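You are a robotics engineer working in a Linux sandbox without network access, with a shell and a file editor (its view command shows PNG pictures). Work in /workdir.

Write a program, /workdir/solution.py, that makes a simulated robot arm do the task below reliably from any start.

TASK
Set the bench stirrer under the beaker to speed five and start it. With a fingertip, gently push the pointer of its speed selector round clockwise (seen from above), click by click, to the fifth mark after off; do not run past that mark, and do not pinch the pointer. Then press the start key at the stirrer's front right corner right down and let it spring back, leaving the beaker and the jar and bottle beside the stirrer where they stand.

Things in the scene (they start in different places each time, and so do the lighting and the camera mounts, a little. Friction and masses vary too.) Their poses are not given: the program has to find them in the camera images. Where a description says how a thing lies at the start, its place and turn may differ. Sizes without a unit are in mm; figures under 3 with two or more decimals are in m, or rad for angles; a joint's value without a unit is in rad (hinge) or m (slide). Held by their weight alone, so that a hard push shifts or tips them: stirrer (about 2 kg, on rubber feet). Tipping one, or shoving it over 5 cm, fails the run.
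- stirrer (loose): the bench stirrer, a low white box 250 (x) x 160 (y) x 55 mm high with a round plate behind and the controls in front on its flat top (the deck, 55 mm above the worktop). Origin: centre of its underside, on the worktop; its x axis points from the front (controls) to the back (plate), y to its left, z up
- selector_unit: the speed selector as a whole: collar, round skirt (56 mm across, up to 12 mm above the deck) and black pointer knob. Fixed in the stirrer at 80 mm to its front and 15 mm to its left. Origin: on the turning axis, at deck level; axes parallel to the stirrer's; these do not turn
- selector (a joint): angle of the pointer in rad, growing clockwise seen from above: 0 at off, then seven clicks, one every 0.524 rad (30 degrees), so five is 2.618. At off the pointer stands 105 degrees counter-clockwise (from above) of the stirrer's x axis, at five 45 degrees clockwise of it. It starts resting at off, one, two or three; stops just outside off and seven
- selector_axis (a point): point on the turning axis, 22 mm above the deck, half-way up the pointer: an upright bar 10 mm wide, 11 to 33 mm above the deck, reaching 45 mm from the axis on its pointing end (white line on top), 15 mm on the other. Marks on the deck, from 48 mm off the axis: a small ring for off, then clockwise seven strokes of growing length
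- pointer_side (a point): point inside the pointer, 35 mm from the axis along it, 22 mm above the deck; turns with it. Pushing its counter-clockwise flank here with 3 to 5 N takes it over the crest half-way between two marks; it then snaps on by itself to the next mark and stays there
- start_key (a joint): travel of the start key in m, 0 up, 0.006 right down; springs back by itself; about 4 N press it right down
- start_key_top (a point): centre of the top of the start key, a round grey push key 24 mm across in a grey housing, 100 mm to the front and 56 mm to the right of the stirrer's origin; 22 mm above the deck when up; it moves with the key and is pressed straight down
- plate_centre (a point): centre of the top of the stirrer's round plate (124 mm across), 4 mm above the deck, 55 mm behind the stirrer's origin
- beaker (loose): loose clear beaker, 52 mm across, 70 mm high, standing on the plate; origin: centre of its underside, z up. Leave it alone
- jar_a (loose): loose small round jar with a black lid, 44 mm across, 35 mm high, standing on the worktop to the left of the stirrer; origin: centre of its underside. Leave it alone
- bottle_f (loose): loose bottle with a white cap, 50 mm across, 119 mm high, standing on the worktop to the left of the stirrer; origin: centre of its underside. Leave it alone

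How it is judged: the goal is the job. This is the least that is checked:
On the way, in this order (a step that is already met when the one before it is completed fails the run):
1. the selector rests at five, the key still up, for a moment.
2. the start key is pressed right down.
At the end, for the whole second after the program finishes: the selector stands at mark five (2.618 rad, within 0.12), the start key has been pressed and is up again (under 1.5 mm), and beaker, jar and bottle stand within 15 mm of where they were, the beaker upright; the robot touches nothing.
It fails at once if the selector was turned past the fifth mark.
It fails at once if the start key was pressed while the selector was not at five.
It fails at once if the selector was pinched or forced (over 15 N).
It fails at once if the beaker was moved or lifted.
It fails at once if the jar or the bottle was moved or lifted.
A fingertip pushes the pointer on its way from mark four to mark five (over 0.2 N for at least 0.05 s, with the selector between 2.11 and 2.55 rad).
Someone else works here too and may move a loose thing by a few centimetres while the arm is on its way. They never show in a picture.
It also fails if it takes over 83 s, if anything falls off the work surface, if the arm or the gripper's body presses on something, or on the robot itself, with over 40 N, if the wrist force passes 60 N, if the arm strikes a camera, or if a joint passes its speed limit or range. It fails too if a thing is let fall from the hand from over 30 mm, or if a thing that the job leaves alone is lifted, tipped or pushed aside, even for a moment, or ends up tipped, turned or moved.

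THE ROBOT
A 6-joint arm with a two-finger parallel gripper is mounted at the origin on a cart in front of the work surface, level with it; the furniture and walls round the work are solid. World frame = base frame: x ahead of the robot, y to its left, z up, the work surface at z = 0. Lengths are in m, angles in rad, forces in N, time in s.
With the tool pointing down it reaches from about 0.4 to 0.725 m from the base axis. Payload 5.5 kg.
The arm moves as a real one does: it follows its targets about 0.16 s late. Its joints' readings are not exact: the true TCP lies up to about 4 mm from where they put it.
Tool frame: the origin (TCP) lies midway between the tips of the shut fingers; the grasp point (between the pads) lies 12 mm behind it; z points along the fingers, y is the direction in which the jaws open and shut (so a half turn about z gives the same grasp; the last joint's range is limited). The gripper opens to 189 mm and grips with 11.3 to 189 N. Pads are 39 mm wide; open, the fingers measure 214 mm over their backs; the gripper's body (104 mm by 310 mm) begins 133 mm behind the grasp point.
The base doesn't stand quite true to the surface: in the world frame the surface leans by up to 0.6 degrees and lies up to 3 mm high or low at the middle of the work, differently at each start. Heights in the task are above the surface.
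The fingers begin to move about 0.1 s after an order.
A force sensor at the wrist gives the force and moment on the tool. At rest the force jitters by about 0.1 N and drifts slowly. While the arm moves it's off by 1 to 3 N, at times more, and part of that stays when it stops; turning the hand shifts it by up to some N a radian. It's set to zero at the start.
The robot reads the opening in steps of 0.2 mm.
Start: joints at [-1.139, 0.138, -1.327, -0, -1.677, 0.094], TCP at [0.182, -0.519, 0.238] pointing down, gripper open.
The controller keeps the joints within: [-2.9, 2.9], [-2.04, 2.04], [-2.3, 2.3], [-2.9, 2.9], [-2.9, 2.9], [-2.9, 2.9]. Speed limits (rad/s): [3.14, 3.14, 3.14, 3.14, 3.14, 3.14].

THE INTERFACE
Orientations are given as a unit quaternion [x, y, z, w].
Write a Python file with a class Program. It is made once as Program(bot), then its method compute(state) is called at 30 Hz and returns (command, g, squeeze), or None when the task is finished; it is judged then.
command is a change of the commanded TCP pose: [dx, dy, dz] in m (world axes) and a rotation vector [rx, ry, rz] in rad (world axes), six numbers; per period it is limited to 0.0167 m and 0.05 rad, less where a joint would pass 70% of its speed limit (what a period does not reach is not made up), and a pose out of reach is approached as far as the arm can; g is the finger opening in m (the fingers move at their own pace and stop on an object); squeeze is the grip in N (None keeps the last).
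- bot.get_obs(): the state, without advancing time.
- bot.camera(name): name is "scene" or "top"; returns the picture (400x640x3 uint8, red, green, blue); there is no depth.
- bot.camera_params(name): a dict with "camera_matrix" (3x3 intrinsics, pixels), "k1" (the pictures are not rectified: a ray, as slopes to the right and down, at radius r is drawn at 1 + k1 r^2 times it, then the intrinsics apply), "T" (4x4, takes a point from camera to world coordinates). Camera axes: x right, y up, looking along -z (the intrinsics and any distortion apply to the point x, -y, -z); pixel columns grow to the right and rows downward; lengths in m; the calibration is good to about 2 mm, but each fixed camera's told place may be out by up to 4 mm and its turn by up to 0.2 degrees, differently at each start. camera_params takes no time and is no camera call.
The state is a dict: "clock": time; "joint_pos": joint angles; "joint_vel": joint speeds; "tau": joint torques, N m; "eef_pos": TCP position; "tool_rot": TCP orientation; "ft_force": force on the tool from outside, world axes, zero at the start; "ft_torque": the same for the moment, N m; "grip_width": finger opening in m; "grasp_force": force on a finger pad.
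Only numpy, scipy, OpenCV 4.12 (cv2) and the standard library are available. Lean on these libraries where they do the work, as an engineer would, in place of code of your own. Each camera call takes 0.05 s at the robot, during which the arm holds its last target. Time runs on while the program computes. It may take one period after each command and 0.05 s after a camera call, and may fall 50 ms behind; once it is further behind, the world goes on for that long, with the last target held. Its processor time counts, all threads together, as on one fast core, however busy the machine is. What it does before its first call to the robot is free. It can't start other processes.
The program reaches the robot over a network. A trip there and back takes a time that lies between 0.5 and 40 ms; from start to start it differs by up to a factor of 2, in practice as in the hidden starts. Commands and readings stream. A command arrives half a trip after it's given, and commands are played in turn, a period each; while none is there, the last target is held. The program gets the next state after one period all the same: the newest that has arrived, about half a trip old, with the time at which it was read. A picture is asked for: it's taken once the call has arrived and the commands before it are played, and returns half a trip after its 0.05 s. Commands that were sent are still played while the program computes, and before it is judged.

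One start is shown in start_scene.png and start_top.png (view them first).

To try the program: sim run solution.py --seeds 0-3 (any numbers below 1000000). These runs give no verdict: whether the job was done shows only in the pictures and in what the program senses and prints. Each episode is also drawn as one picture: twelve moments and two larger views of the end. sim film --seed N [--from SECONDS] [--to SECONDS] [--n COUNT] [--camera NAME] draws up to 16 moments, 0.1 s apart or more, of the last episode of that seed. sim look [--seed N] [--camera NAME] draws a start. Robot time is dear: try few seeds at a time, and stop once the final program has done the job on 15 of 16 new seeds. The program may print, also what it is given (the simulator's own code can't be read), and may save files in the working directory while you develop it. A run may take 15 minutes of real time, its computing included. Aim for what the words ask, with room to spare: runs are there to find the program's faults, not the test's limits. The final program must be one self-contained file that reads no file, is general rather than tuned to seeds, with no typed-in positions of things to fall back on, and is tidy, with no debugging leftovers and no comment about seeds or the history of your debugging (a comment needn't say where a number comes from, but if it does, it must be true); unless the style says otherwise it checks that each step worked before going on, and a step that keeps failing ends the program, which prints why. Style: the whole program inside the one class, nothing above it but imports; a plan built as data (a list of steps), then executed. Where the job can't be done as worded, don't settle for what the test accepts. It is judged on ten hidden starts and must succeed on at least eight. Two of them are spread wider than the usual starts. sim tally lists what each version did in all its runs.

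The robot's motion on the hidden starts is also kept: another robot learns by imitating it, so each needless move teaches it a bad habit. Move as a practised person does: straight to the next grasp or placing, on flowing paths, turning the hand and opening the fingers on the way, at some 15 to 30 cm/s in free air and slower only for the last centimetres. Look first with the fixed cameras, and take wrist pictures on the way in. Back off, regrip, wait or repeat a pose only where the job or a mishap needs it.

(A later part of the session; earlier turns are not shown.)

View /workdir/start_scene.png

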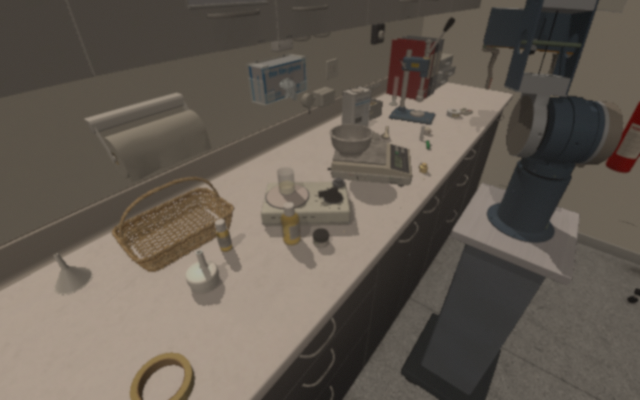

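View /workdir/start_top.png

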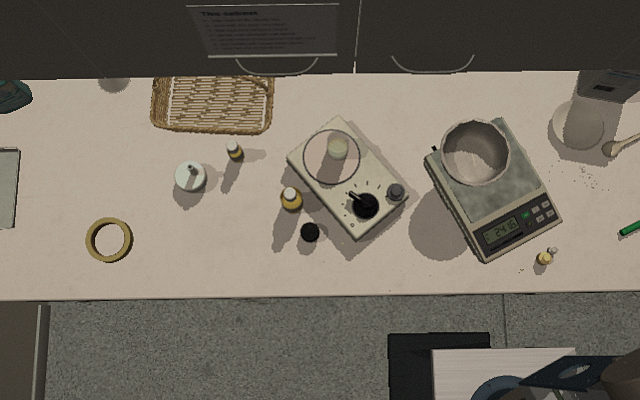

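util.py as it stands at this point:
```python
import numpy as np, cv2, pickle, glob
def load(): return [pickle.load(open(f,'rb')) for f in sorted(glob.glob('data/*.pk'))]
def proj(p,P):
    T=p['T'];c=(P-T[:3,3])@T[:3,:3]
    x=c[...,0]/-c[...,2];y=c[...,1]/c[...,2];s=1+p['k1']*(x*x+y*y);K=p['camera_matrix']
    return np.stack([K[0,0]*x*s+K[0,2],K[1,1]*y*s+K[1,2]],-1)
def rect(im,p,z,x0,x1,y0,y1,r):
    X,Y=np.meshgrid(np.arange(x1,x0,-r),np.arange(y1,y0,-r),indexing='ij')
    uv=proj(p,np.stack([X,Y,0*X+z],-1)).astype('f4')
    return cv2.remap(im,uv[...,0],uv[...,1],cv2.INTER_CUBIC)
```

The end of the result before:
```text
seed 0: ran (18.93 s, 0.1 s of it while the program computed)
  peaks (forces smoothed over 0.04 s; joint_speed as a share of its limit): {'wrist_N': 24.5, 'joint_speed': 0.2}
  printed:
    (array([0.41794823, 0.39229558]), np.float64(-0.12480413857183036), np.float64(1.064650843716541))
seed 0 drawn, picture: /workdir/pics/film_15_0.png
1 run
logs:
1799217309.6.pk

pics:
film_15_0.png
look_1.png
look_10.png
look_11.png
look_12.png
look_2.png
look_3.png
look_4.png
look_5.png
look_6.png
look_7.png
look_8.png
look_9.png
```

View /workdir/pics/film_15_0.png

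```bash
cd /workdir; cat > show.py <<'E'
from util import *
import sys
from scipy.spatial.transform import Rotation as Rot
d=pickle.load(open(sorted(glob.glob('logs/*.pk'))[-1],'rb'))
I=d['I'];ims=[]
for tag,st,t,s in I:
    a=np.hstack([cv2.resize(t[80:330,230:480],(400,400),interpolation=cv2.INTER_CUBIC),cv2.resize(s[130:255,260:385],(400,400),interpolation=cv2.INTER_CUBIC)])[...,::-1].copy()
    cv2.putText(a,'%s %.1f %s'%(tag,st['clock'],st['eef_pos'].round(2)),(5,20),0,.7,(0,255,255),2);ims.append(a)
ims=ims[-12:]
cv2.imwrite('m.png',np.vstack([np.hstack(ims[i:i+3]) for i in range(0,12,3)]))
for i,(tag,q,st) in enumerate(d['L']):
    if tag=='go' and i%10: continue
    if tag in('up','end','down') and i%4: continue
    m=Rot.from_quat(st['tool_rot']).as_matrix();f=st['ft_force']@m
    print(tag,'%.2f'%st['clock'],((q[:3]-st['eef_pos'])*1e3).round(1),'z%.1f'%(st['eef_pos'][2]*1e3),'%.1f %.1f'%(np.degrees(q[3]),np.degrees(np.arctan2(m[1,0],m[0,0]))),f.round(1),(st['ft_torque']@m).round(2))
E
python3 show.py
```

View /workdir/m.png

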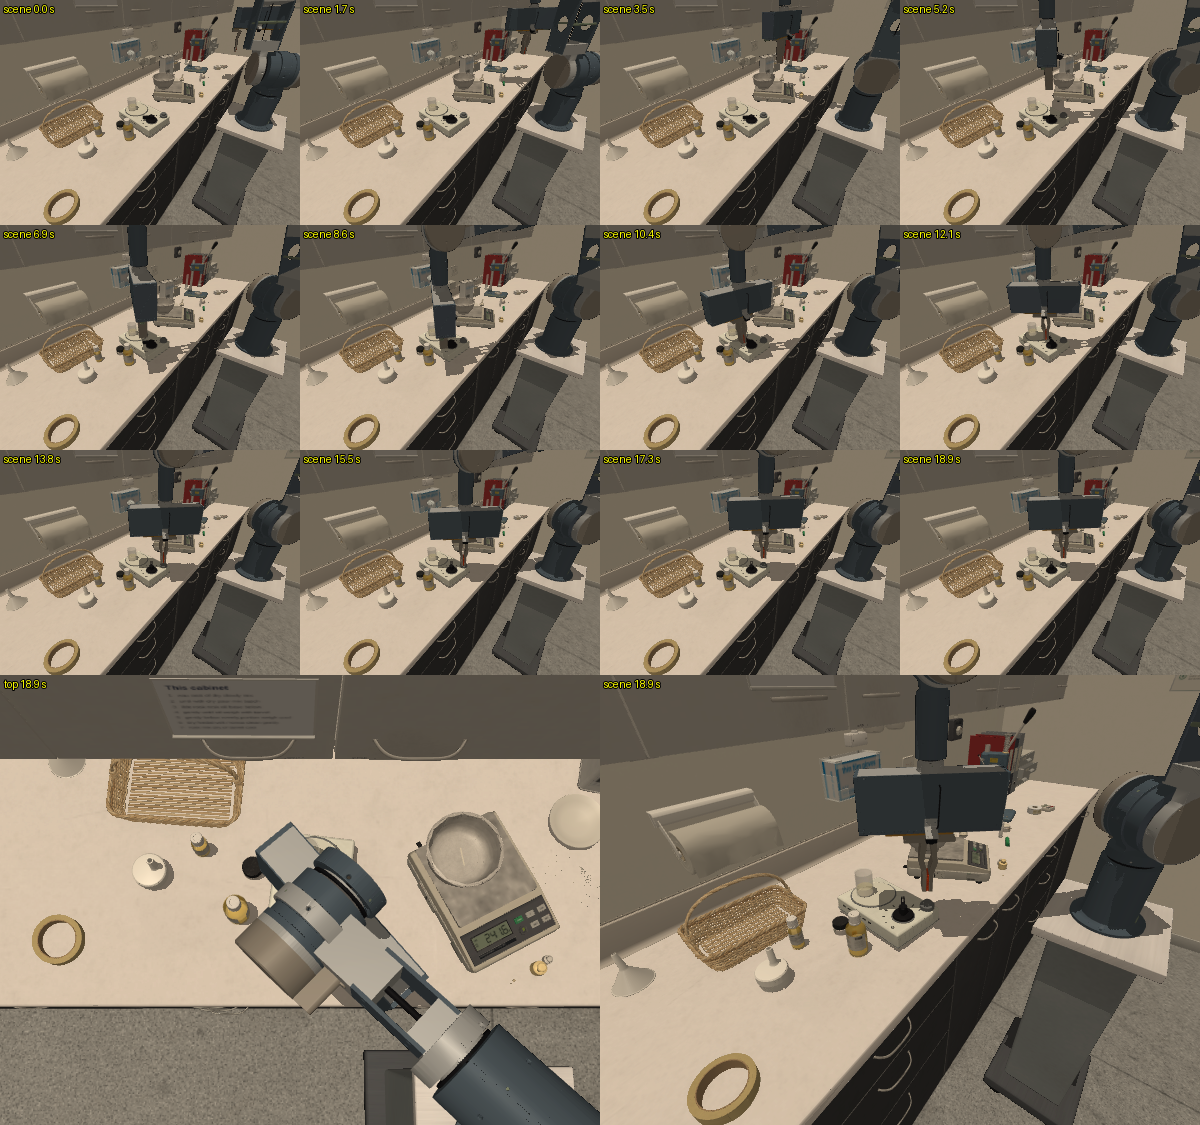

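```text
go 0.00 [0.1 0.1 0. ] z238.0 -70.6 -70.6 [0. 0. 0.] [ 0.  0. -0.]
go 0.46 [ 9.6  7.6 -1.9] z239.9 -69.1 -70.3 [ 0.9  0.7 -0.9] [-0.1   0.09  0.01]
go 0.79 [19.8 15.5 -0.8] z238.8 -65.1 -67.6 [-0.4  0.8  0.5] [-0.1   0.01  0.01]
go 1.12 [27.3 24.6 -0.5] z238.5 -58.7 -62.6 [-0.4  0.9  0.1] [-0.08  0.02  0.  ]
go 1.46 [31.2 34.1 -0.5] z238.6 -50.3 -55.4 [-0.   1.2  0.7] [-0.07  0.01 -0.  ]
go 1.92 [19.2 27.3 -0.7] z238.7 -40.2 -44.0 [-0.4  1.3 -0.3] [-0.1  -0.04 -0.  ]
go 2.25 [27.9 50.8 -0.4] z238.5 -28.9 -35.7 [-0.7  1.3 -0.6] [-0.09 -0.02 -0.01]
go 2.72 [21.8 56.5 -0.4] z238.4 -16.8 -24.0 [-1.6  0.6  1. ] [-0.13 -0.04 -0.02]
go 3.18 [16.9 58.8  0.9] z236.8 -4.5 -11.8 [-1.9  3.1  0.1] [-0.21 -0.03 -0.01]
go 3.65 [ 7.9 57.6  0.3] z236.1 7.4 0.9 [-3.4  3.8  0.4] [-0.36 -0.11 -0.02]
go 4.11 [-0.5 49.7 -2. ] z233.8 18.5 13.2 [-3.6  4.8 -0.8] [-0.47 -0.18 -0.02]
go 4.58 [-5.1 33.9 -4.5] z224.9 28.3 24.9 [-4.   1.1  0.7] [-0.09 -0.16 -0.03]
go 4.91 [-13.3  46.  -13.3] z212.9 36.3 31.7 [-3.3  1.2 -0.3] [-0.01 -0.12 -0.04]
go 5.38 [-13.2  32.5 -16.6] z188.9 42.3 39.0 [-4.  -0.1 -0.3] [-0.   -0.14 -0.03]
go 5.84 [ -8.9  17.4 -13.6] z161.9 45.8 44.0 [-4.4  0.9  0.3] [-0.01 -0.17 -0.04]
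go 6.30 [-2.9  1.2 -5.1] z145.1 46.8 46.6 [-4.9 -0.1 -0.1] [ 0.02 -0.18 -0.04]
down 6.77 [-0.1  0.  -1.5] z140.6 46.8 46.8 [-4.6  0.1 -0.1] [-0.   -0.18 -0.04]
down 6.90 [-0.  0. -5.] z140.0 46.8 46.8 [-4.9 -0.1 -1. ] [-0.   -0.18 -0.04]
down 7.03 [-0.  0. -9.] z137.2 46.8 46.8 [-4.8  0.5 -0.5] [-0.   -0.18 -0.04]
down 7.17 [  0.    0.  -12.3] z131.7 46.8 46.8 [-4.2 -0.2 -1.2] [-0.   -0.18 -0.04]
down 7.30 [  0.    0.1 -14.5] z123.8 46.8 46.8 [-4.6  0.1 -0.2] [-0.01 -0.18 -0.04]
down 7.43 [  0.    0.1 -15.2] z114.3 46.8 46.8 [-4.4 -0.1 -0.1] [-0.01 -0.18 -0.04]
down 7.57 [  0.1   0.1 -14.4] z104.2 46.8 46.8 [-4.3  0.   0.2] [-0.   -0.17 -0.04]
down 7.70 [  0.1   0.1 -12.2] z94.6 46.8 46.8 [-4.5 -0.2  0.4] [-0.02 -0.18 -0.04]
down 7.83 [ 0.1  0.1 -8.7] z86.4 46.8 46.8 [-4.5 -0.1  0.1] [-0.01 -0.17 -0.05]
down 7.97 [ 0.1  0.1 -4.4] z80.4 46.8 46.8 [-4.7 -0.   0.5] [-0.   -0.18 -0.04]
down 8.10 [ 0.1  0.1 -1.4] z77.4 46.8 46.8 [-4.1 -0.   0.1] [ 0.   -0.18 -0.04]
down 8.23 [ 0.1  0.1 -0.6] z76.6 46.8 46.8 [-4.3  0.1 -0.2] [-0.   -0.18 -0.04]
push 8.27 [ 1.  -0.1 -0.6] z76.6 45.7 46.8 [-4.4 -0.2 -0.1] [-0.01 -0.18 -0.04]
push 8.43 [ 2.  -0.3 -0.5] z76.5 44.5 46.8 [-4.7  0.  -0.2] [ 0.   -0.18 -0.04]
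push 8.47 [ 3.  -0.5 -0.5] z76.5 43.3 46.8 [-4.6 -0.1 -0.6] [-0.01 -0.17 -0.04]
push 8.50 [ 4.  -0.7 -0.3] z76.3 42.2 46.8 [-4.2  0.  -0.6] [-0.   -0.17 -0.06]
push 8.53 [ 5.  -0.9 -0.1] z76.1 41.0 46.4 [-4.3 -0.2 -0.4] [-0.01 -0.17 -0.05]
push 8.57 [ 6.  -1.1  0.4] z75.6 39.8 45.8 [-4.3  0.2 -0.1] [ 0.   -0.17 -0.05]
push 8.60 [ 7.1 -1.2  1. ] z75.0 38.7 45.1 [-4.6 -0.2 -0.2] [ 0.05 -0.18 -0.05]
push 8.63 [ 8.1 -1.2  1.7] z74.3 37.5 44.2 [-4.8  0.   0.4] [ 0.08 -0.17 -0.04]
push 8.67 [ 8.8 -1.   2.4] z73.6 36.3 43.3 [-4.9  0.   0.2] [ 0.05 -0.16 -0.04]
push 8.70 [ 9.5 -0.8  3.1] z72.9 35.2 42.2 [-4.6  0.1 -0.2] [ 0.03 -0.15 -0.04]
push 8.73 [10.1 -0.4  3.8] z72.2 34.0 41.2 [-3.9  0.4  0.1] [-0.   -0.15 -0.04]
push 8.77 [10.4 -0.3  4.3] z71.7 32.8 40.1 [-4.7  0.6  0.9] [-0.01 -0.26 -0.04]
push 8.80 [10.5 -0.4  4.6] z71.4 31.7 38.9 [-4.4  0.4  0.5] [-0.01 -0.19 -0.04]
push 8.83 [10.5 -0.6  4.6] z71.4 30.5 37.8 [-4.5  0.1  0.5] [-0.   -0.15 -0.04]
push 8.87 [10.4 -0.8  4.7] z71.3 29.3 36.7 [-4.5  0.   0.6] [-0.01 -0.15 -0.04]
push 8.90 [10.3 -1.   4.7] z71.3 28.2 35.5 [-4.6  0.5  0.4] [-0.01 -0.14 -0.04]
push 8.93 [10.2 -1.3  4.7] z71.3 27.0 34.4 [-5.  -0.1 -0. ] [-0.01 -0.15 -0.04]
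push 8.97 [10.1 -1.5  4.7] z71.3 25.8 33.2 [-4.9  0.7 -0.4] [-0.01 -0.15 -0.04]
push 9.00 [10.  -1.7  4.7] z71.3 24.7 32.0 [-4.5  0.7 -0.4] [-0.01 -0.14 -0.04]
push 9.03 [ 9.9 -1.9  4.7] z71.3 23.5 30.9 [-4.4  0.9 -0.8] [-0.02 -0.14 -0.03]
push 9.07 [ 9.7 -2.1  4.7] z71.3 22.3 29.7 [-4.6  0.7  0. ] [-0.02 -0.14 -0.04]
push 9.10 [ 9.6 -2.3  4.7] z71.3 21.2 28.5 [-4.3  0.4  0.1] [-0.02 -0.14 -0.04]
push 9.13 [ 9.5 -2.5  4.7] z71.3 20.0 27.4 [-3.9  0.7 -0.3] [-0.02 -0.14 -0.03]
push 9.17 [ 9.4 -2.7  4.7] z71.3 18.8 26.2 [-3.8  0.8  0.1] [-0.02 -0.13 -0.03]
push 9.20 [ 9.3 -2.8  4.7] z71.3 17.7 25.0 [-4.   1.1  0.3] [-0.02 -0.13 -0.03]
push 9.23 [ 9.2 -3.   4.7] z71.3 16.5 23.9 [-4.   0.5  0.2] [-0.02 -0.14 -0.04]
push 9.27 [ 9.  -3.2  4.7] z71.3 15.3 22.7 [-3.3  0.9 -0.1] [-0.02 -0.13 -0.03]
push 9.30 [ 8.9 -3.3  4.7] z71.3 14.2 21.5 [-4.8 -0.3  0.6] [ 0.38 -0.42 -0.02]
push 9.33 [ 8.9 -3.5  4.7] z71.3 13.0 20.4 [-4.6 -1.2  0.7] [ 0.6  -0.46 -0.02]
push 9.37 [ 8.8 -3.7  4.7] z71.3 11.8 19.2 [-4.4 -1.3  0.5] [ 0.6  -0.4  -0.02]
push 9.40 [ 8.7 -3.9  4.7] z71.3 10.7 18.0 [-4.8 -1.3 -0.1] [ 0.6  -0.35 -0.03]
push 9.43 [ 8.6 -4.   4.7] z71.3 9.5 16.9 [-4.1 -1.3 -0.1] [ 0.6  -0.28 -0.04]
push 9.47 [ 8.5 -4.2  4.7] z71.3 8.3 15.7 [-3.8 -0.7  0.3] [ 0.59 -0.19 -0.03]
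push 9.50 [ 8.4 -4.3  4.7] z71.3 7.2 14.6 [-3.7 -1.3  0.6] [ 0.6  -0.1  -0.04]
push 9.53 [ 8.3 -4.4  4.6] z71.4 6.0 13.4 [-2.7 -1.   1. ] [ 0.59  0.02 -0.04]
push 9.57 [ 8.1 -4.6  4.6] z71.4 4.8 12.2 [-2.4 -0.9  0.4] [ 0.59  0.13 -0.05]
push 9.60 [ 8.  -4.7  4.6] z71.4 3.7 11.1 [-1.6 -0.6 -0.1] [ 0.59  0.26 -0.06]
push 9.63 [ 7.9 -4.8  4.6] z71.4 2.5 9.9 [-1.  -0.9  0.6] [ 0.6   0.41 -0.06]
push 9.67 [ 7.8 -4.8  4.6] z71.4 1.3 8.7 [-2.  -0.2  0.2] [ 0.51  0.38 -0.06]
push 9.70 [ 7.6 -4.9  4.6] z71.4 0.2 7.5 [-2.2 -1.   0.6] [ 0.51  0.28 -0.05]
push 9.73 [ 7.3 -4.9  4.5] z71.5 -1.0 6.4 [-2.  -0.1  0.8] [ 0.3   0.16 -0.04]
push 9.77 [ 7.1 -4.9  4.5] z71.5 -2.2 5.2 [-2.8  0.1  0.3] [ 0.18  0.06 -0.04]
push 9.80 [ 7.  -4.9  4.5] z71.5 -3.3 4.0 [-2.8  0.6  0.1] [ 0.08 -0.   -0.03]
push 9.83 [ 6.9 -5.   4.5] z71.5 -4.5 2.9 [-2.9  0.9 -0.2] [ 0.01 -0.06 -0.03]
push 9.87 [ 6.7 -5.1  4.5] z71.5 -5.7 1.7 [-3.3  1.3  0.3] [-0.05 -0.11 -0.02]
push 9.90 [ 6.5 -5.3  4.5] z71.5 -6.8 0.5 [-3.4  0.8  0.2] [-0.05 -0.11 -0.02]
push 9.93 [ 6.2 -5.5  4.5] z71.5 -8.0 -0.6 [-3.4  0.9  0.3] [-0.05 -0.11 -0.02]
push 9.97 [ 6.  -5.6  4.5] z71.5 -9.2 -1.8 [-3.7  1.1  0.7] [-0.05 -0.11 -0.02]
push 10.00 [ 5.8 -5.9  4.5] z71.5 -10.3 -3.0 [-2.8  0.8  0.4] [-0.05 -0.11 -0.02]
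push 10.03 [ 5.5 -6.1  4.5] z71.5 -11.5 -4.1 [-2.6  0.4  0.7] [-0.04 -0.11 -0.02]
push 10.07 [ 5.2 -6.3  4.5] z71.5 -12.7 -5.3 [-2.6  0.9  0.3] [-0.05 -0.09 -0.02]
push 10.10 [ 4.9 -6.5  4.5] z71.5 -13.8 -6.5 [-2.4  1.3  1. ] [-0.05 -0.1  -0.02]
push 10.13 [ 4.6 -6.9  4.3] z71.7 -15.0 -7.6 [-2.3  1.2  1. ] [-0.07 -0.11 -0.02]
push 10.17 [ 4.2 -7.2  3.9] z72.1 -16.2 -8.8 [-3.1  0.8  0.3] [-0.06 -0.1  -0.02]
push 10.20 [ 3.7 -7.6  3.5] z72.5 -17.3 -10.0 [-2.7  1.1  0.6] [-0.04 -0.11 -0.02]
push 10.23 [ 3.4 -7.9  3.2] z72.8 -18.5 -11.1 [-3.8 -1.3  1.1] [ 0.59 -0.38 -0.01]
push 10.27 [ 3.3 -8.   3.1] z72.9 -19.7 -12.3 [-2.9 -1.4  2.5] [ 0.74 -0.12 -0.02]
push 10.30 [ 3.2 -8.   3.1] z72.9 -20.8 -13.4 [-0.8 -1.7  2. ] [ 0.92  0.32 -0.04]
push 10.33 [ 3.1 -8.   3. ] z73.0 -22.0 -14.6 [ 0.8 -2.6  2.9] [ 1.1   0.75 -0.06]
push 10.37 [ 3.  -7.9  3. ] z73.0 -23.2 -15.8 [ 0.7 -1.8  2. ] [ 0.99  0.78 -0.06]
push 10.40 [ 3.  -7.9  2.9] z73.1 -24.3 -16.9 [ 0.  -2.   0.9] [ 0.86  0.68 -0.05]
push 10.43 [ 2.9 -7.8  2.8] z73.2 -25.5 -18.1 [ 2.  -2.7  1.1] [ 1.01  0.92 -0.06]
push 10.47 [ 2.8 -7.8  2.8] z73.2 -26.7 -19.3 [ 1.9 -3.   0.6] [ 0.94  0.87 -0.06]
push 10.50 [ 2.8 -7.7  2.8] z73.2 -27.8 -20.5 [ 0.5 -1.4 -0.3] [ 0.74  0.66 -0.05]
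push 10.53 [ 2.7 -7.6  2.8] z73.2 -29.0 -21.6 [ 0.5 -1.  -0.2] [ 0.62  0.58 -0.04]
push 10.57 [ 2.7 -7.5  2.8] z73.2 -30.2 -22.8 [ 0.  -0.4 -0. ] [ 0.52  0.46 -0.03]
push 10.60 [ 2.7 -7.4  2.8] z73.2 -31.3 -24.0 [ 0.1 -0.4 -0.4] [ 0.38  0.33 -0.03]
push 10.63 [ 2.8 -7.3  2.8] z73.2 -32.5 -25.1 [-0.   0.5 -0.3] [ 0.26  0.22 -0.03]
push 10.67 [ 2.8 -7.1  2.9] z73.1 -33.7 -26.3 [-0.5  0.5 -0.6] [ 0.15  0.11 -0.02]
push 10.70 [ 2.7 -7.1  2.9] z73.1 -34.8 -27.5 [-0.8  0.9 -0.5] [ 0.01 -0.01 -0.02]
push 10.73 [ 2.6 -7.1  2.9] z73.1 -36.0 -28.6 [-1.3  1.3  0.2] [-0.03 -0.05 -0.01]
push 10.77 [ 2.5 -7.1  2.9] z73.1 -37.2 -29.8 [-1.9  1.5 -0.4] [-0.03 -0.06 -0.01]
push 10.80 [ 2.4 -7.1  2.9] z73.1 -38.3 -31.0 [-1.6  1.8  0. ] [-0.03 -0.05 -0.  ]
push 10.83 [ 2.3 -7.1  2.9] z73.1 -39.5 -32.1 [-1.5  1.4  0.2] [-0.03 -0.05 -0.01]
push 10.87 [ 2.2 -7.1  2.9] z73.1 -40.7 -33.3 [-1.5  1.5  0.1] [-0.04 -0.05 -0.01]
push 10.90 [ 2.1 -7.1  2.9] z73.1 -41.8 -34.5 [-0.9  0.9  0.1] [-0.02 -0.05 -0.01]
push 10.93 [ 1.9 -7.1  2.9] z73.1 -43.0 -35.6 [-0.8  1.2  0.4] [-0.03 -0.05 -0.02]
push 10.97 [ 1.8 -7.1  2.9] z73.1 -44.2 -36.8 [-1.2  0.7  0.2] [-0.02 -0.04 -0.01]
push 11.00 [ 1.6 -7.1  2.9] z73.1 -45.3 -38.0 [-1.8 -0.9  0.7] [ 0.55 -0.32 -0.01]
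push 11.03 [ 1.4 -7.3  2.9] z73.1 -46.5 -39.1 [-1.9 -1.1  0.3] [ 0.62 -0.36 -0.01]
push 11.07 [ 1.2 -7.4  2.8] z73.2 -47.7 -40.3 [-1.7 -1.7  1. ] [ 0.64 -0.25 -0.01]
push 11.10 [ 1.  -7.4  2.8] z73.2 -48.8 -41.5 [-0.8 -1.   1. ] [ 0.67 -0.08 -0.02]
push 11.13 [ 0.9 -7.4  2.8] z73.2 -50.0 -42.6 [-0.4 -1.2  0.8] [ 0.71  0.08 -0.02]
push 11.17 [ 0.7 -7.3  2.8] z73.2 -51.2 -43.8 [-0.8 -1.4  1.1] [ 0.72  0.22 -0.03]
push 11.20 [ 0.6 -7.3  2.8] z73.2 -52.3 -45.0 [-0.2 -1.8  1.1] [ 0.73  0.36 -0.03]
push 11.23 [ 0.4 -7.2  2.8] z73.2 -53.5 -46.1 [ 0.4 -2.1  0.8] [ 0.74  0.5  -0.04]
push 11.27 [ 0.3 -7.1  2.8] z73.2 -54.7 -47.3 [ 1.2 -1.6  0.6] [ 0.74  0.64 -0.05]
push 11.30 [ 0.1 -7.   2.7] z73.3 -55.8 -48.5 [ 0.9 -1.   0.8] [ 0.62  0.44 -0.04]
push 11.33 [ 0.3 -5.9  2.8] z73.2 -55.8 -49.6 [ 0.5 -0.7  1.3] [ 0.52  0.38 -0.03]
push 11.37 [ 0.7 -4.9  2.8] z73.2 -55.8 -50.8 [ 0.6 -0.6  0.6] [ 0.44  0.37 -0.03]
push 11.40 [ 1.  -3.9  2.8] z73.2 -55.8 -51.9 [ 0.9 -0.2  0.5] [ 0.31  0.35 -0.01]
push 11.43 [ 1.3 -3.   2.7] z73.3 -55.8 -52.9 [0.6 0.  0.8] [0.19 0.24 0.  ]
push 11.47 [ 1.6 -2.4  2.7] z73.3 -55.8 -53.7 [0.1 0.6 0.8] [ 0.09  0.16 -0.  ]
push 11.50 [ 1.8 -1.9  2.7] z73.3 -55.8 -54.2 [-0.6  0.6  1.3] [0.03 0.02 0.  ]
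push 11.53 [ 1.9 -1.5  2.6] z73.4 -55.8 -54.6 [-0.6  1.   0.3] [-0.04 -0.04  0.  ]
push 11.57 [ 1.8 -1.2  2.4] z73.6 -55.8 -54.9 [-0.8  0.7  0.3] [-0.06 -0.02 -0.  ]
push 11.60 [ 1.7 -1.   2. ] z74.0 -55.8 -55.1 [-0.7  0.8  0. ] [-0.04 -0.03 -0.  ]
push 11.63 [ 1.5 -0.8  1.7] z74.3 -55.8 -55.3 [-0.5  0.9 -0.5] [-0.04 -0.03 -0.  ]
push 11.67 [ 1.2 -0.6  1.4] z74.6 -55.8 -55.4 [-0.4  0.9 -0.2] [-0.03 -0.02 -0.01]
push 11.70 [ 1.  -0.5  1.1] z74.9 -55.8 -55.5 [-0.4  0.7  0.2] [-0.03 -0.02 -0.  ]
up 11.97 [0.1 0.8 3.8] z76.2 -55.1 -55.8 [-0.6  0.4  0.2] [-0.03 -0.01 -0.  ]
up 12.10 [ 0.6  2.3 13.4] z76.6 -53.5 -55.6 [-0.7 -1.1  0.4] [ 0.19 -0.05 -0.  ]
up 12.23 [ 2.5  5.1 19.3] z82.2 -51.5 -54.3 [-0.7  1.1  1.1] [-0.1  -0.02 -0.  ]
up 12.37 [ 0.7  4.1 14.2] z94.7 -50.3 -52.6 [-0.7  0.2  0. ] [-0.01 -0.03 -0.  ]
up 12.50 [-2.4  1.5  5. ] z105.0 -50.1 -51.1 [-0.7  0.1 -1.1] [-0.01 -0.01 -0.01]
up 12.63 [-14.6  -8.3   0.3] z109.7 -50.1 -50.4 [-0.8  1.3  2.1] [-0.13  0.02 -0.  ]
up 12.77 [-28.6 -19.5  -4.2] z114.2 -50.1 -50.1 [-0.8 -1.5 -0.4] [ 0.25 -0.03 -0.01]
up 12.90 [-32.9 -22.8  -4.6] z114.6 -50.1 -49.9 [-0.8 -0.3  0.3] [ 0.05 -0.01 -0.  ]
up 13.03 [-27.4 -19.1  -5. ] z115.0 -50.1 -49.9 [-0.5  1.3 -0.4] [-0.12 -0.03 -0.  ]
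up 13.17 [-13.4  -9.2  -5.3] z115.0 -50.1 -49.9 [-1.1  2.7 -0.5] [-0.29 -0.05 -0.01]
up 13.30 [-4.3 -2.7 -9.6] z113.9 -50.1 -50.0 [-0.5  2.  -0.2] [-0.22 -0.04 -0.01]
up 13.43 [ -1.6  -0.7 -13.8] z108.7 -50.1 -50.0 [-1.3  1.1 -1.1] [-0.08 -0.04 -0.01]
up 13.57 [ -1.1  -0.3 -13.4] z101.4 -50.1 -50.1 [-1.1  1.   0.2] [-0.06 -0.03 -0.  ]
up 13.70 [-0.9 -0.2 -6.8] z93.8 -50.1 -50.1 [-0.6  0.7  0.7] [-0.06 -0.03 -0.  ]
up 13.83 [-0.5  0.2 -2.4] z89.4 -50.1 -50.1 [-0.8  1.1  0.5] [-0.05 -0.02 -0.  ]
key 13.87 [-0.4  0.2 -2.2] z88.9 -50.1 -50.1 [-0.8  0.9  0.1] [-0.05 -0.03 -0.01]
key 14.03 [-0.4  0.3 -1.5] z87.9 -50.1 -50.1 [-0.9  0.8 -0.1] [-0.04 -0.04 -0.01]
key 14.06 [-0.3  0.3 -1.7] z87.8 -50.1 -50.1 [-1.   0.6 -0.2] [-0.05 -0.03 -0.01]
key 14.09 [-0.3  0.3 -1.9] z87.7 -50.1 -50.1 [-0.9  0.8 -0.2] [-0.05 -0.03 -0.01]
key 14.12 [-0.3  0.3 -2.1] z87.6 -50.1 -50.1 [-1.   0.7 -0.2] [-0.05 -0.03 -0.01]
key 14.16 [-0.3  0.3 -2.2] z87.4 -50.1 -50.1 [-0.8  0.6 -0.4] [-0.04 -0.04 -0.  ]
key 14.19 [-0.3  0.3 -2.2] z87.1 -50.1 -50.1 [-0.7  0.8 -0.3] [-0.04 -0.03 -0.01]
key 14.22 [-0.3  0.3 -2.2] z86.8 -50.1 -50.1 [-1.   0.5 -0.1] [-0.04 -0.03 -0.  ]
key 14.26 [-0.3  0.3 -2.3] z86.6 -50.1 -50.1 [-0.8  0.9 -0. ] [-0.05 -0.03 -0.01]
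key 14.29 [-0.3  0.3 -2.3] z86.3 -50.1 -50.1 [-1.   0.5 -0.1] [-0.05 -0.03 -0.  ]
key 14.32 [-0.3  0.3 -2.3] z86.0 -50.1 -50.1 [-0.8  0.6 -0.1] [-0.05 -0.03 -0.  ]
key 14.36 [-0.3  0.4 -2.3] z85.7 -50.1 -50.1 [-0.8  0.9 -0. ] [-0.04 -0.04 -0.01]
key 14.39 [-0.3  0.4 -2.2] z85.3 -50.1 -50.1 [-0.8  0.8 -0.1] [-0.04 -0.03 -0.01]
key 14.43 [-0.3  0.4 -2.2] z85.0 -50.1 -50.1 [-0.7  0.8  0. ] [-0.05 -0.02 -0.01]
key 14.46 [-0.2  0.4 -2.2] z84.7 -50.1 -50.1 [-0.5  0.8 -0.1] [-0.05 -0.03 -0.  ]
key 14.49 [-0.2  0.4 -2.2] z84.4 -50.1 -50.1 [-0.7  0.6 -0.1] [-0.05 -0.02 -0.  ]
key 14.53 [-0.2  0.4 -2.2] z84.1 -50.1 -50.1 [-0.8  0.8 -0.4] [-0.05 -0.03 -0.  ]
key 14.56 [-0.2  0.4 -2.2] z83.8 -50.1 -50.1 [-0.5  0.9 -0.3] [-0.05 -0.03 -0.01]
key 14.59 [-0.2  0.4 -2.2] z83.5 -50.1 -50.1 [-0.8  0.6  0.2] [-0.05 -0.02 -0.  ]
key 14.62 [-0.2  0.4 -2.2] z83.2 -50.1 -50.1 [-0.5  1.   0.1] [-0.04 -0.02 -0.01]
key 14.66 [-0.2  0.4 -2.2] z82.9 -50.1 -50.1 [-0.9  1.  -0. ] [-0.05 -0.03  0.  ]
key 14.69 [-0.2  0.4 -2.2] z82.6 -50.1 -50.1 [-0.8  0.8 -0. ] [-0.04 -0.04 -0.  ]
key 14.72 [-0.2  0.4 -2.2] z82.3 -50.1 -50.1 [-0.7  0.9 -0. ] [-0.05 -0.02 -0.  ]
key 14.76 [-0.2  0.4 -2.2] z82.0 -50.1 -50.1 [-0.7  0.7  0. ] [-0.04 -0.02 -0.  ]
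key 14.79 [-0.2  0.4 -2.2] z81.7 -50.1 -50.1 [-0.7  0.8 -0.1] [-0.05 -0.02 -0.  ]
key 14.82 [-0.2  0.4 -2.2] z81.4 -50.1 -50.1 [-0.8  0.7 -0.1] [-0.05 -0.03 -0.01]
key 14.86 [-0.2  0.4 -2.2] z81.1 -50.1 -50.1 [-0.7  1.   0.1] [-0.05 -0.02 -0.01]
key 14.89 [-0.2  0.4 -2.2] z80.8 -50.1 -50.1 [-0.7  0.9 -0.3] [-0.04 -0.02 -0.  ]
key 14.93 [-0.2  0.4 -2.2] z80.5 -50.1 -50.1 [-0.4  0.7  0.1] [-0.04 -0.02 -0.01]
key 14.96 [-0.2  0.4 -2.2] z80.2 -50.1 -50.1 [-0.9  0.7 -0.1] [-0.05 -0.03 -0.01]
key 14.99 [-0.2  0.4 -2.2] z79.9 -50.1 -50.1 [-0.6  0.5 -0.1] [-0.05 -0.02 -0.  ]
key 15.03 [-0.2  0.4 -2.2] z79.6 -50.1 -50.1 [-0.3  0.9 -0.1] [-0.04  0.02 -0.  ]
key 15.06 [-0.1  0.2 -2.2] z79.3 -50.1 -50.1 [-1.5  0.6 -0.1] [-0.05 -0.09 -0.  ]
key 15.09 [ 0.1  0.1 -2.2] z79.0 -50.1 -50.1 [-1.3  0.9 -0.2] [-0.05 -0.07 -0.01]
key 15.12 [ 0.1  0.1 -2.2] z78.7 -50.1 -50.1 [-0.5  1.  -1.3] [-0.1   0.08 -0.01]
key 15.16 [ 0.1  0.1 -2.2] z78.4 -50.1 -50.1 [-0.5  1.1 -1.3] [-0.13  0.07 -0.01]
key 15.19 [ 0.1  0.1 -2.2] z78.1 -50.1 -50.1 [-0.5  0.8 -1.6] [-0.14  0.07 -0.01]
key 15.22 [ 0.1  0.1 -2.2] z77.8 -50.1 -50.1 [-0.6  1.1 -2. ] [-0.15  0.05 -0.01]
key 15.26 [ 0.1  0.1 -2.2] z77.5 -50.1 -50.1 [-0.5  1.3 -1.8] [-0.16  0.05 -0.01]
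key 15.29 [ 0.1  0.1 -2.2] z77.2 -50.1 -50.1 [-0.8  1.1 -1.9] [-0.18  0.03 -0.01]
key 15.32 [ 0.1  0.1 -2.2] z76.9 -50.1 -50.1 [-0.6  1.3 -2. ] [-0.19  0.02 -0.01]
key 15.36 [ 0.1  0.1 -2.2] z76.6 -50.1 -50.1 [-0.3  1.3 -2. ] [-0.2   0.01 -0.01]
key 15.39 [ 0.1  0.1 -2.2] z76.3 -50.1 -50.1 [-0.4  1.4 -2.3] [-0.21  0.   -0.01]
key 15.43 [ 0.1  0.1 -2.2] z76.0 -50.1 -50.1 [-0.4  1.2 -2.6] [-0.22 -0.02 -0.01]
key 15.46 [ 0.1  0.1 -2.2] z75.7 -50.1 -50.1 [-0.7  1.1 -2.9] [-0.22 -0.03 -0.  ]
key 15.49 [ 0.1  0.1 -2.2] z75.4 -50.1 -50.1 [-0.7  1.5 -2.6] [-0.24 -0.04 -0.01]
key 15.53 [ 0.1  0.1 -2.2] z75.1 -50.1 -50.1 [-0.8  1.7 -2.6] [-0.25 -0.05 -0.01]
key 15.56 [ 0.1  0.1 -2.2] z74.8 -50.1 -50.1 [-0.5  1.8 -3.1] [-0.26 -0.06 -0.01]
key 15.59 [ 0.1  0.1 -2.2] z74.5 -50.1 -50.1 [-0.7  1.7 -3.2] [-0.27 -0.07 -0.  ]
key 15.62 [ 0.1  0.1 -2.2] z74.2 -50.1 -50.1 [-0.7  1.1 -3.2] [-0.27 -0.09 -0.01]
key 15.66 [ 0.1  0.1 -2.2] z73.9 -50.1 -50.1 [-0.5  1.3 -3. ] [-0.28 -0.1  -0.01]
key 15.69 [ 0.1  0.1 -2.2] z73.6 -50.1 -50.1 [-0.8  1.6 -3.3] [-0.29 -0.11 -0.01]
key 15.72 [ 0.1  0.1 -2.2] z73.3 -50.1 -50.1 [-0.8  1.4 -3.7] [-0.3  -0.12 -0.01]
key 15.76 [ 0.1  0.1 -2.2] z73.0 -50.1 -50.1 [-0.7  1.1 -3.9] [-0.31 -0.14 -0.  ]
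key 15.79 [ 0.1  0.1 -2. ] z72.8 -50.1 -50.1 [-1.2  1.9 -7.5] [-0.54 -0.25 -0.01]
key 15.82 [ 0.   0.1 -1.8] z72.6 -50.1 -50.1 [ -1.6   3.6 -13.1] [-0.97 -0.35 -0.01]
key 15.86 [ 0.   0.1 -1.7] z72.5 -50.1 -50.1 [ -1.7   4.5 -16.4] [-1.27 -0.39 -0.01]
key 15.89 [ 0.   0.1 -1.7] z72.5 -50.1 -50.1 [ -1.7   5.2 -18.9] [-1.5  -0.42 -0.  ]
key 15.93 [ 0.   0.1 -1.6] z72.4 -50.1 -50.1 [ -1.9   5.7 -20.3] [-1.68 -0.42 -0.01]
key 15.96 [ 0.   0.1 -1.6] z72.4 -50.1 -50.1 [ -1.9   6.2 -21.5] [-1.79 -0.43  0.  ]
key 15.99 [ 0.   0.1 -1.6] z72.4 -50.1 -50.1 [ -2.    6.5 -22.4] [-1.87 -0.44  0.  ]
key 16.02 [ 0.   0.1 -1.6] z72.4 -50.1 -50.1 [ -1.7   6.6 -22.9] [-1.93 -0.44  0.  ]
key 16.06 [ 0.   0.1 -1.6] z72.4 -50.1 -50.1 [ -1.8   6.6 -23. ] [-1.96 -0.45  0.  ]
key 16.09 [ 0.   0.1 -1.6] z72.4 -50.1 -50.1 [ -2.    6.8 -23.5] [-1.99 -0.45 -0.  ]
key 16.12 [ 0.   0.1 -1.6] z72.4 -50.1 -50.1 [ -1.9   6.6 -23.2] [-2.02 -0.45 -0.  ]
key 16.16 [ 0.   0.1 -1.6] z72.4 -50.1 -50.1 [ -2.1   6.7 -23.4] [-2.02 -0.45  0.  ]
end 16.23 [ 0.   0.1 -1. ] z72.3 -50.1 -50.1 [ -2.    6.8 -23.5] [-2.04 -0.45  0.  ]
end 16.36 [0.  0.1 3.2] z72.3 -50.1 -50.1 [ -2.    6.7 -23.7] [-2.05 -0.45 -0.  ]
end 16.49 [ 0.1  0.1 10.9] z72.4 -50.1 -50.1 [ -2.2   0.7 -22.3] [-0.06 -0.55 -0.  ]
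end 16.62 [ 1.9  2.  19.4] z73.8 -50.1 -50.1 [-1.2 -1.3 -1.4] [ 0.76 -0.16  0.  ]
end 16.76 [ 2.7  2.8 20.4] z83.1 -50.1 -50.1 [-1.1  1.1  0.7] [-0.08 -0.02 -0.  ]
end 16.89 [ 1.4  1.5 16.6] z95.9 -50.1 -50.1 [-0.   0.3 -0.2] [-0.01 -0.02 -0.  ]
end 17.02 [ 0.6  0.6 11.4] z107.2 -50.1 -50.1 [-0.9  0.8 -0.9] [-0.03 -0.03 -0.01]
end 17.16 [0.2 0.2 5.4] z115.4 -50.1 -50.1 [-1.1  0.7 -0.9] [-0.04 -0.02 -0.  ]
end 17.29 [0.1 0.1 1.1] z119.7 -50.1 -50.1 [-0.5  1.  -0.4] [-0.04 -0.02 -0.  ]
```

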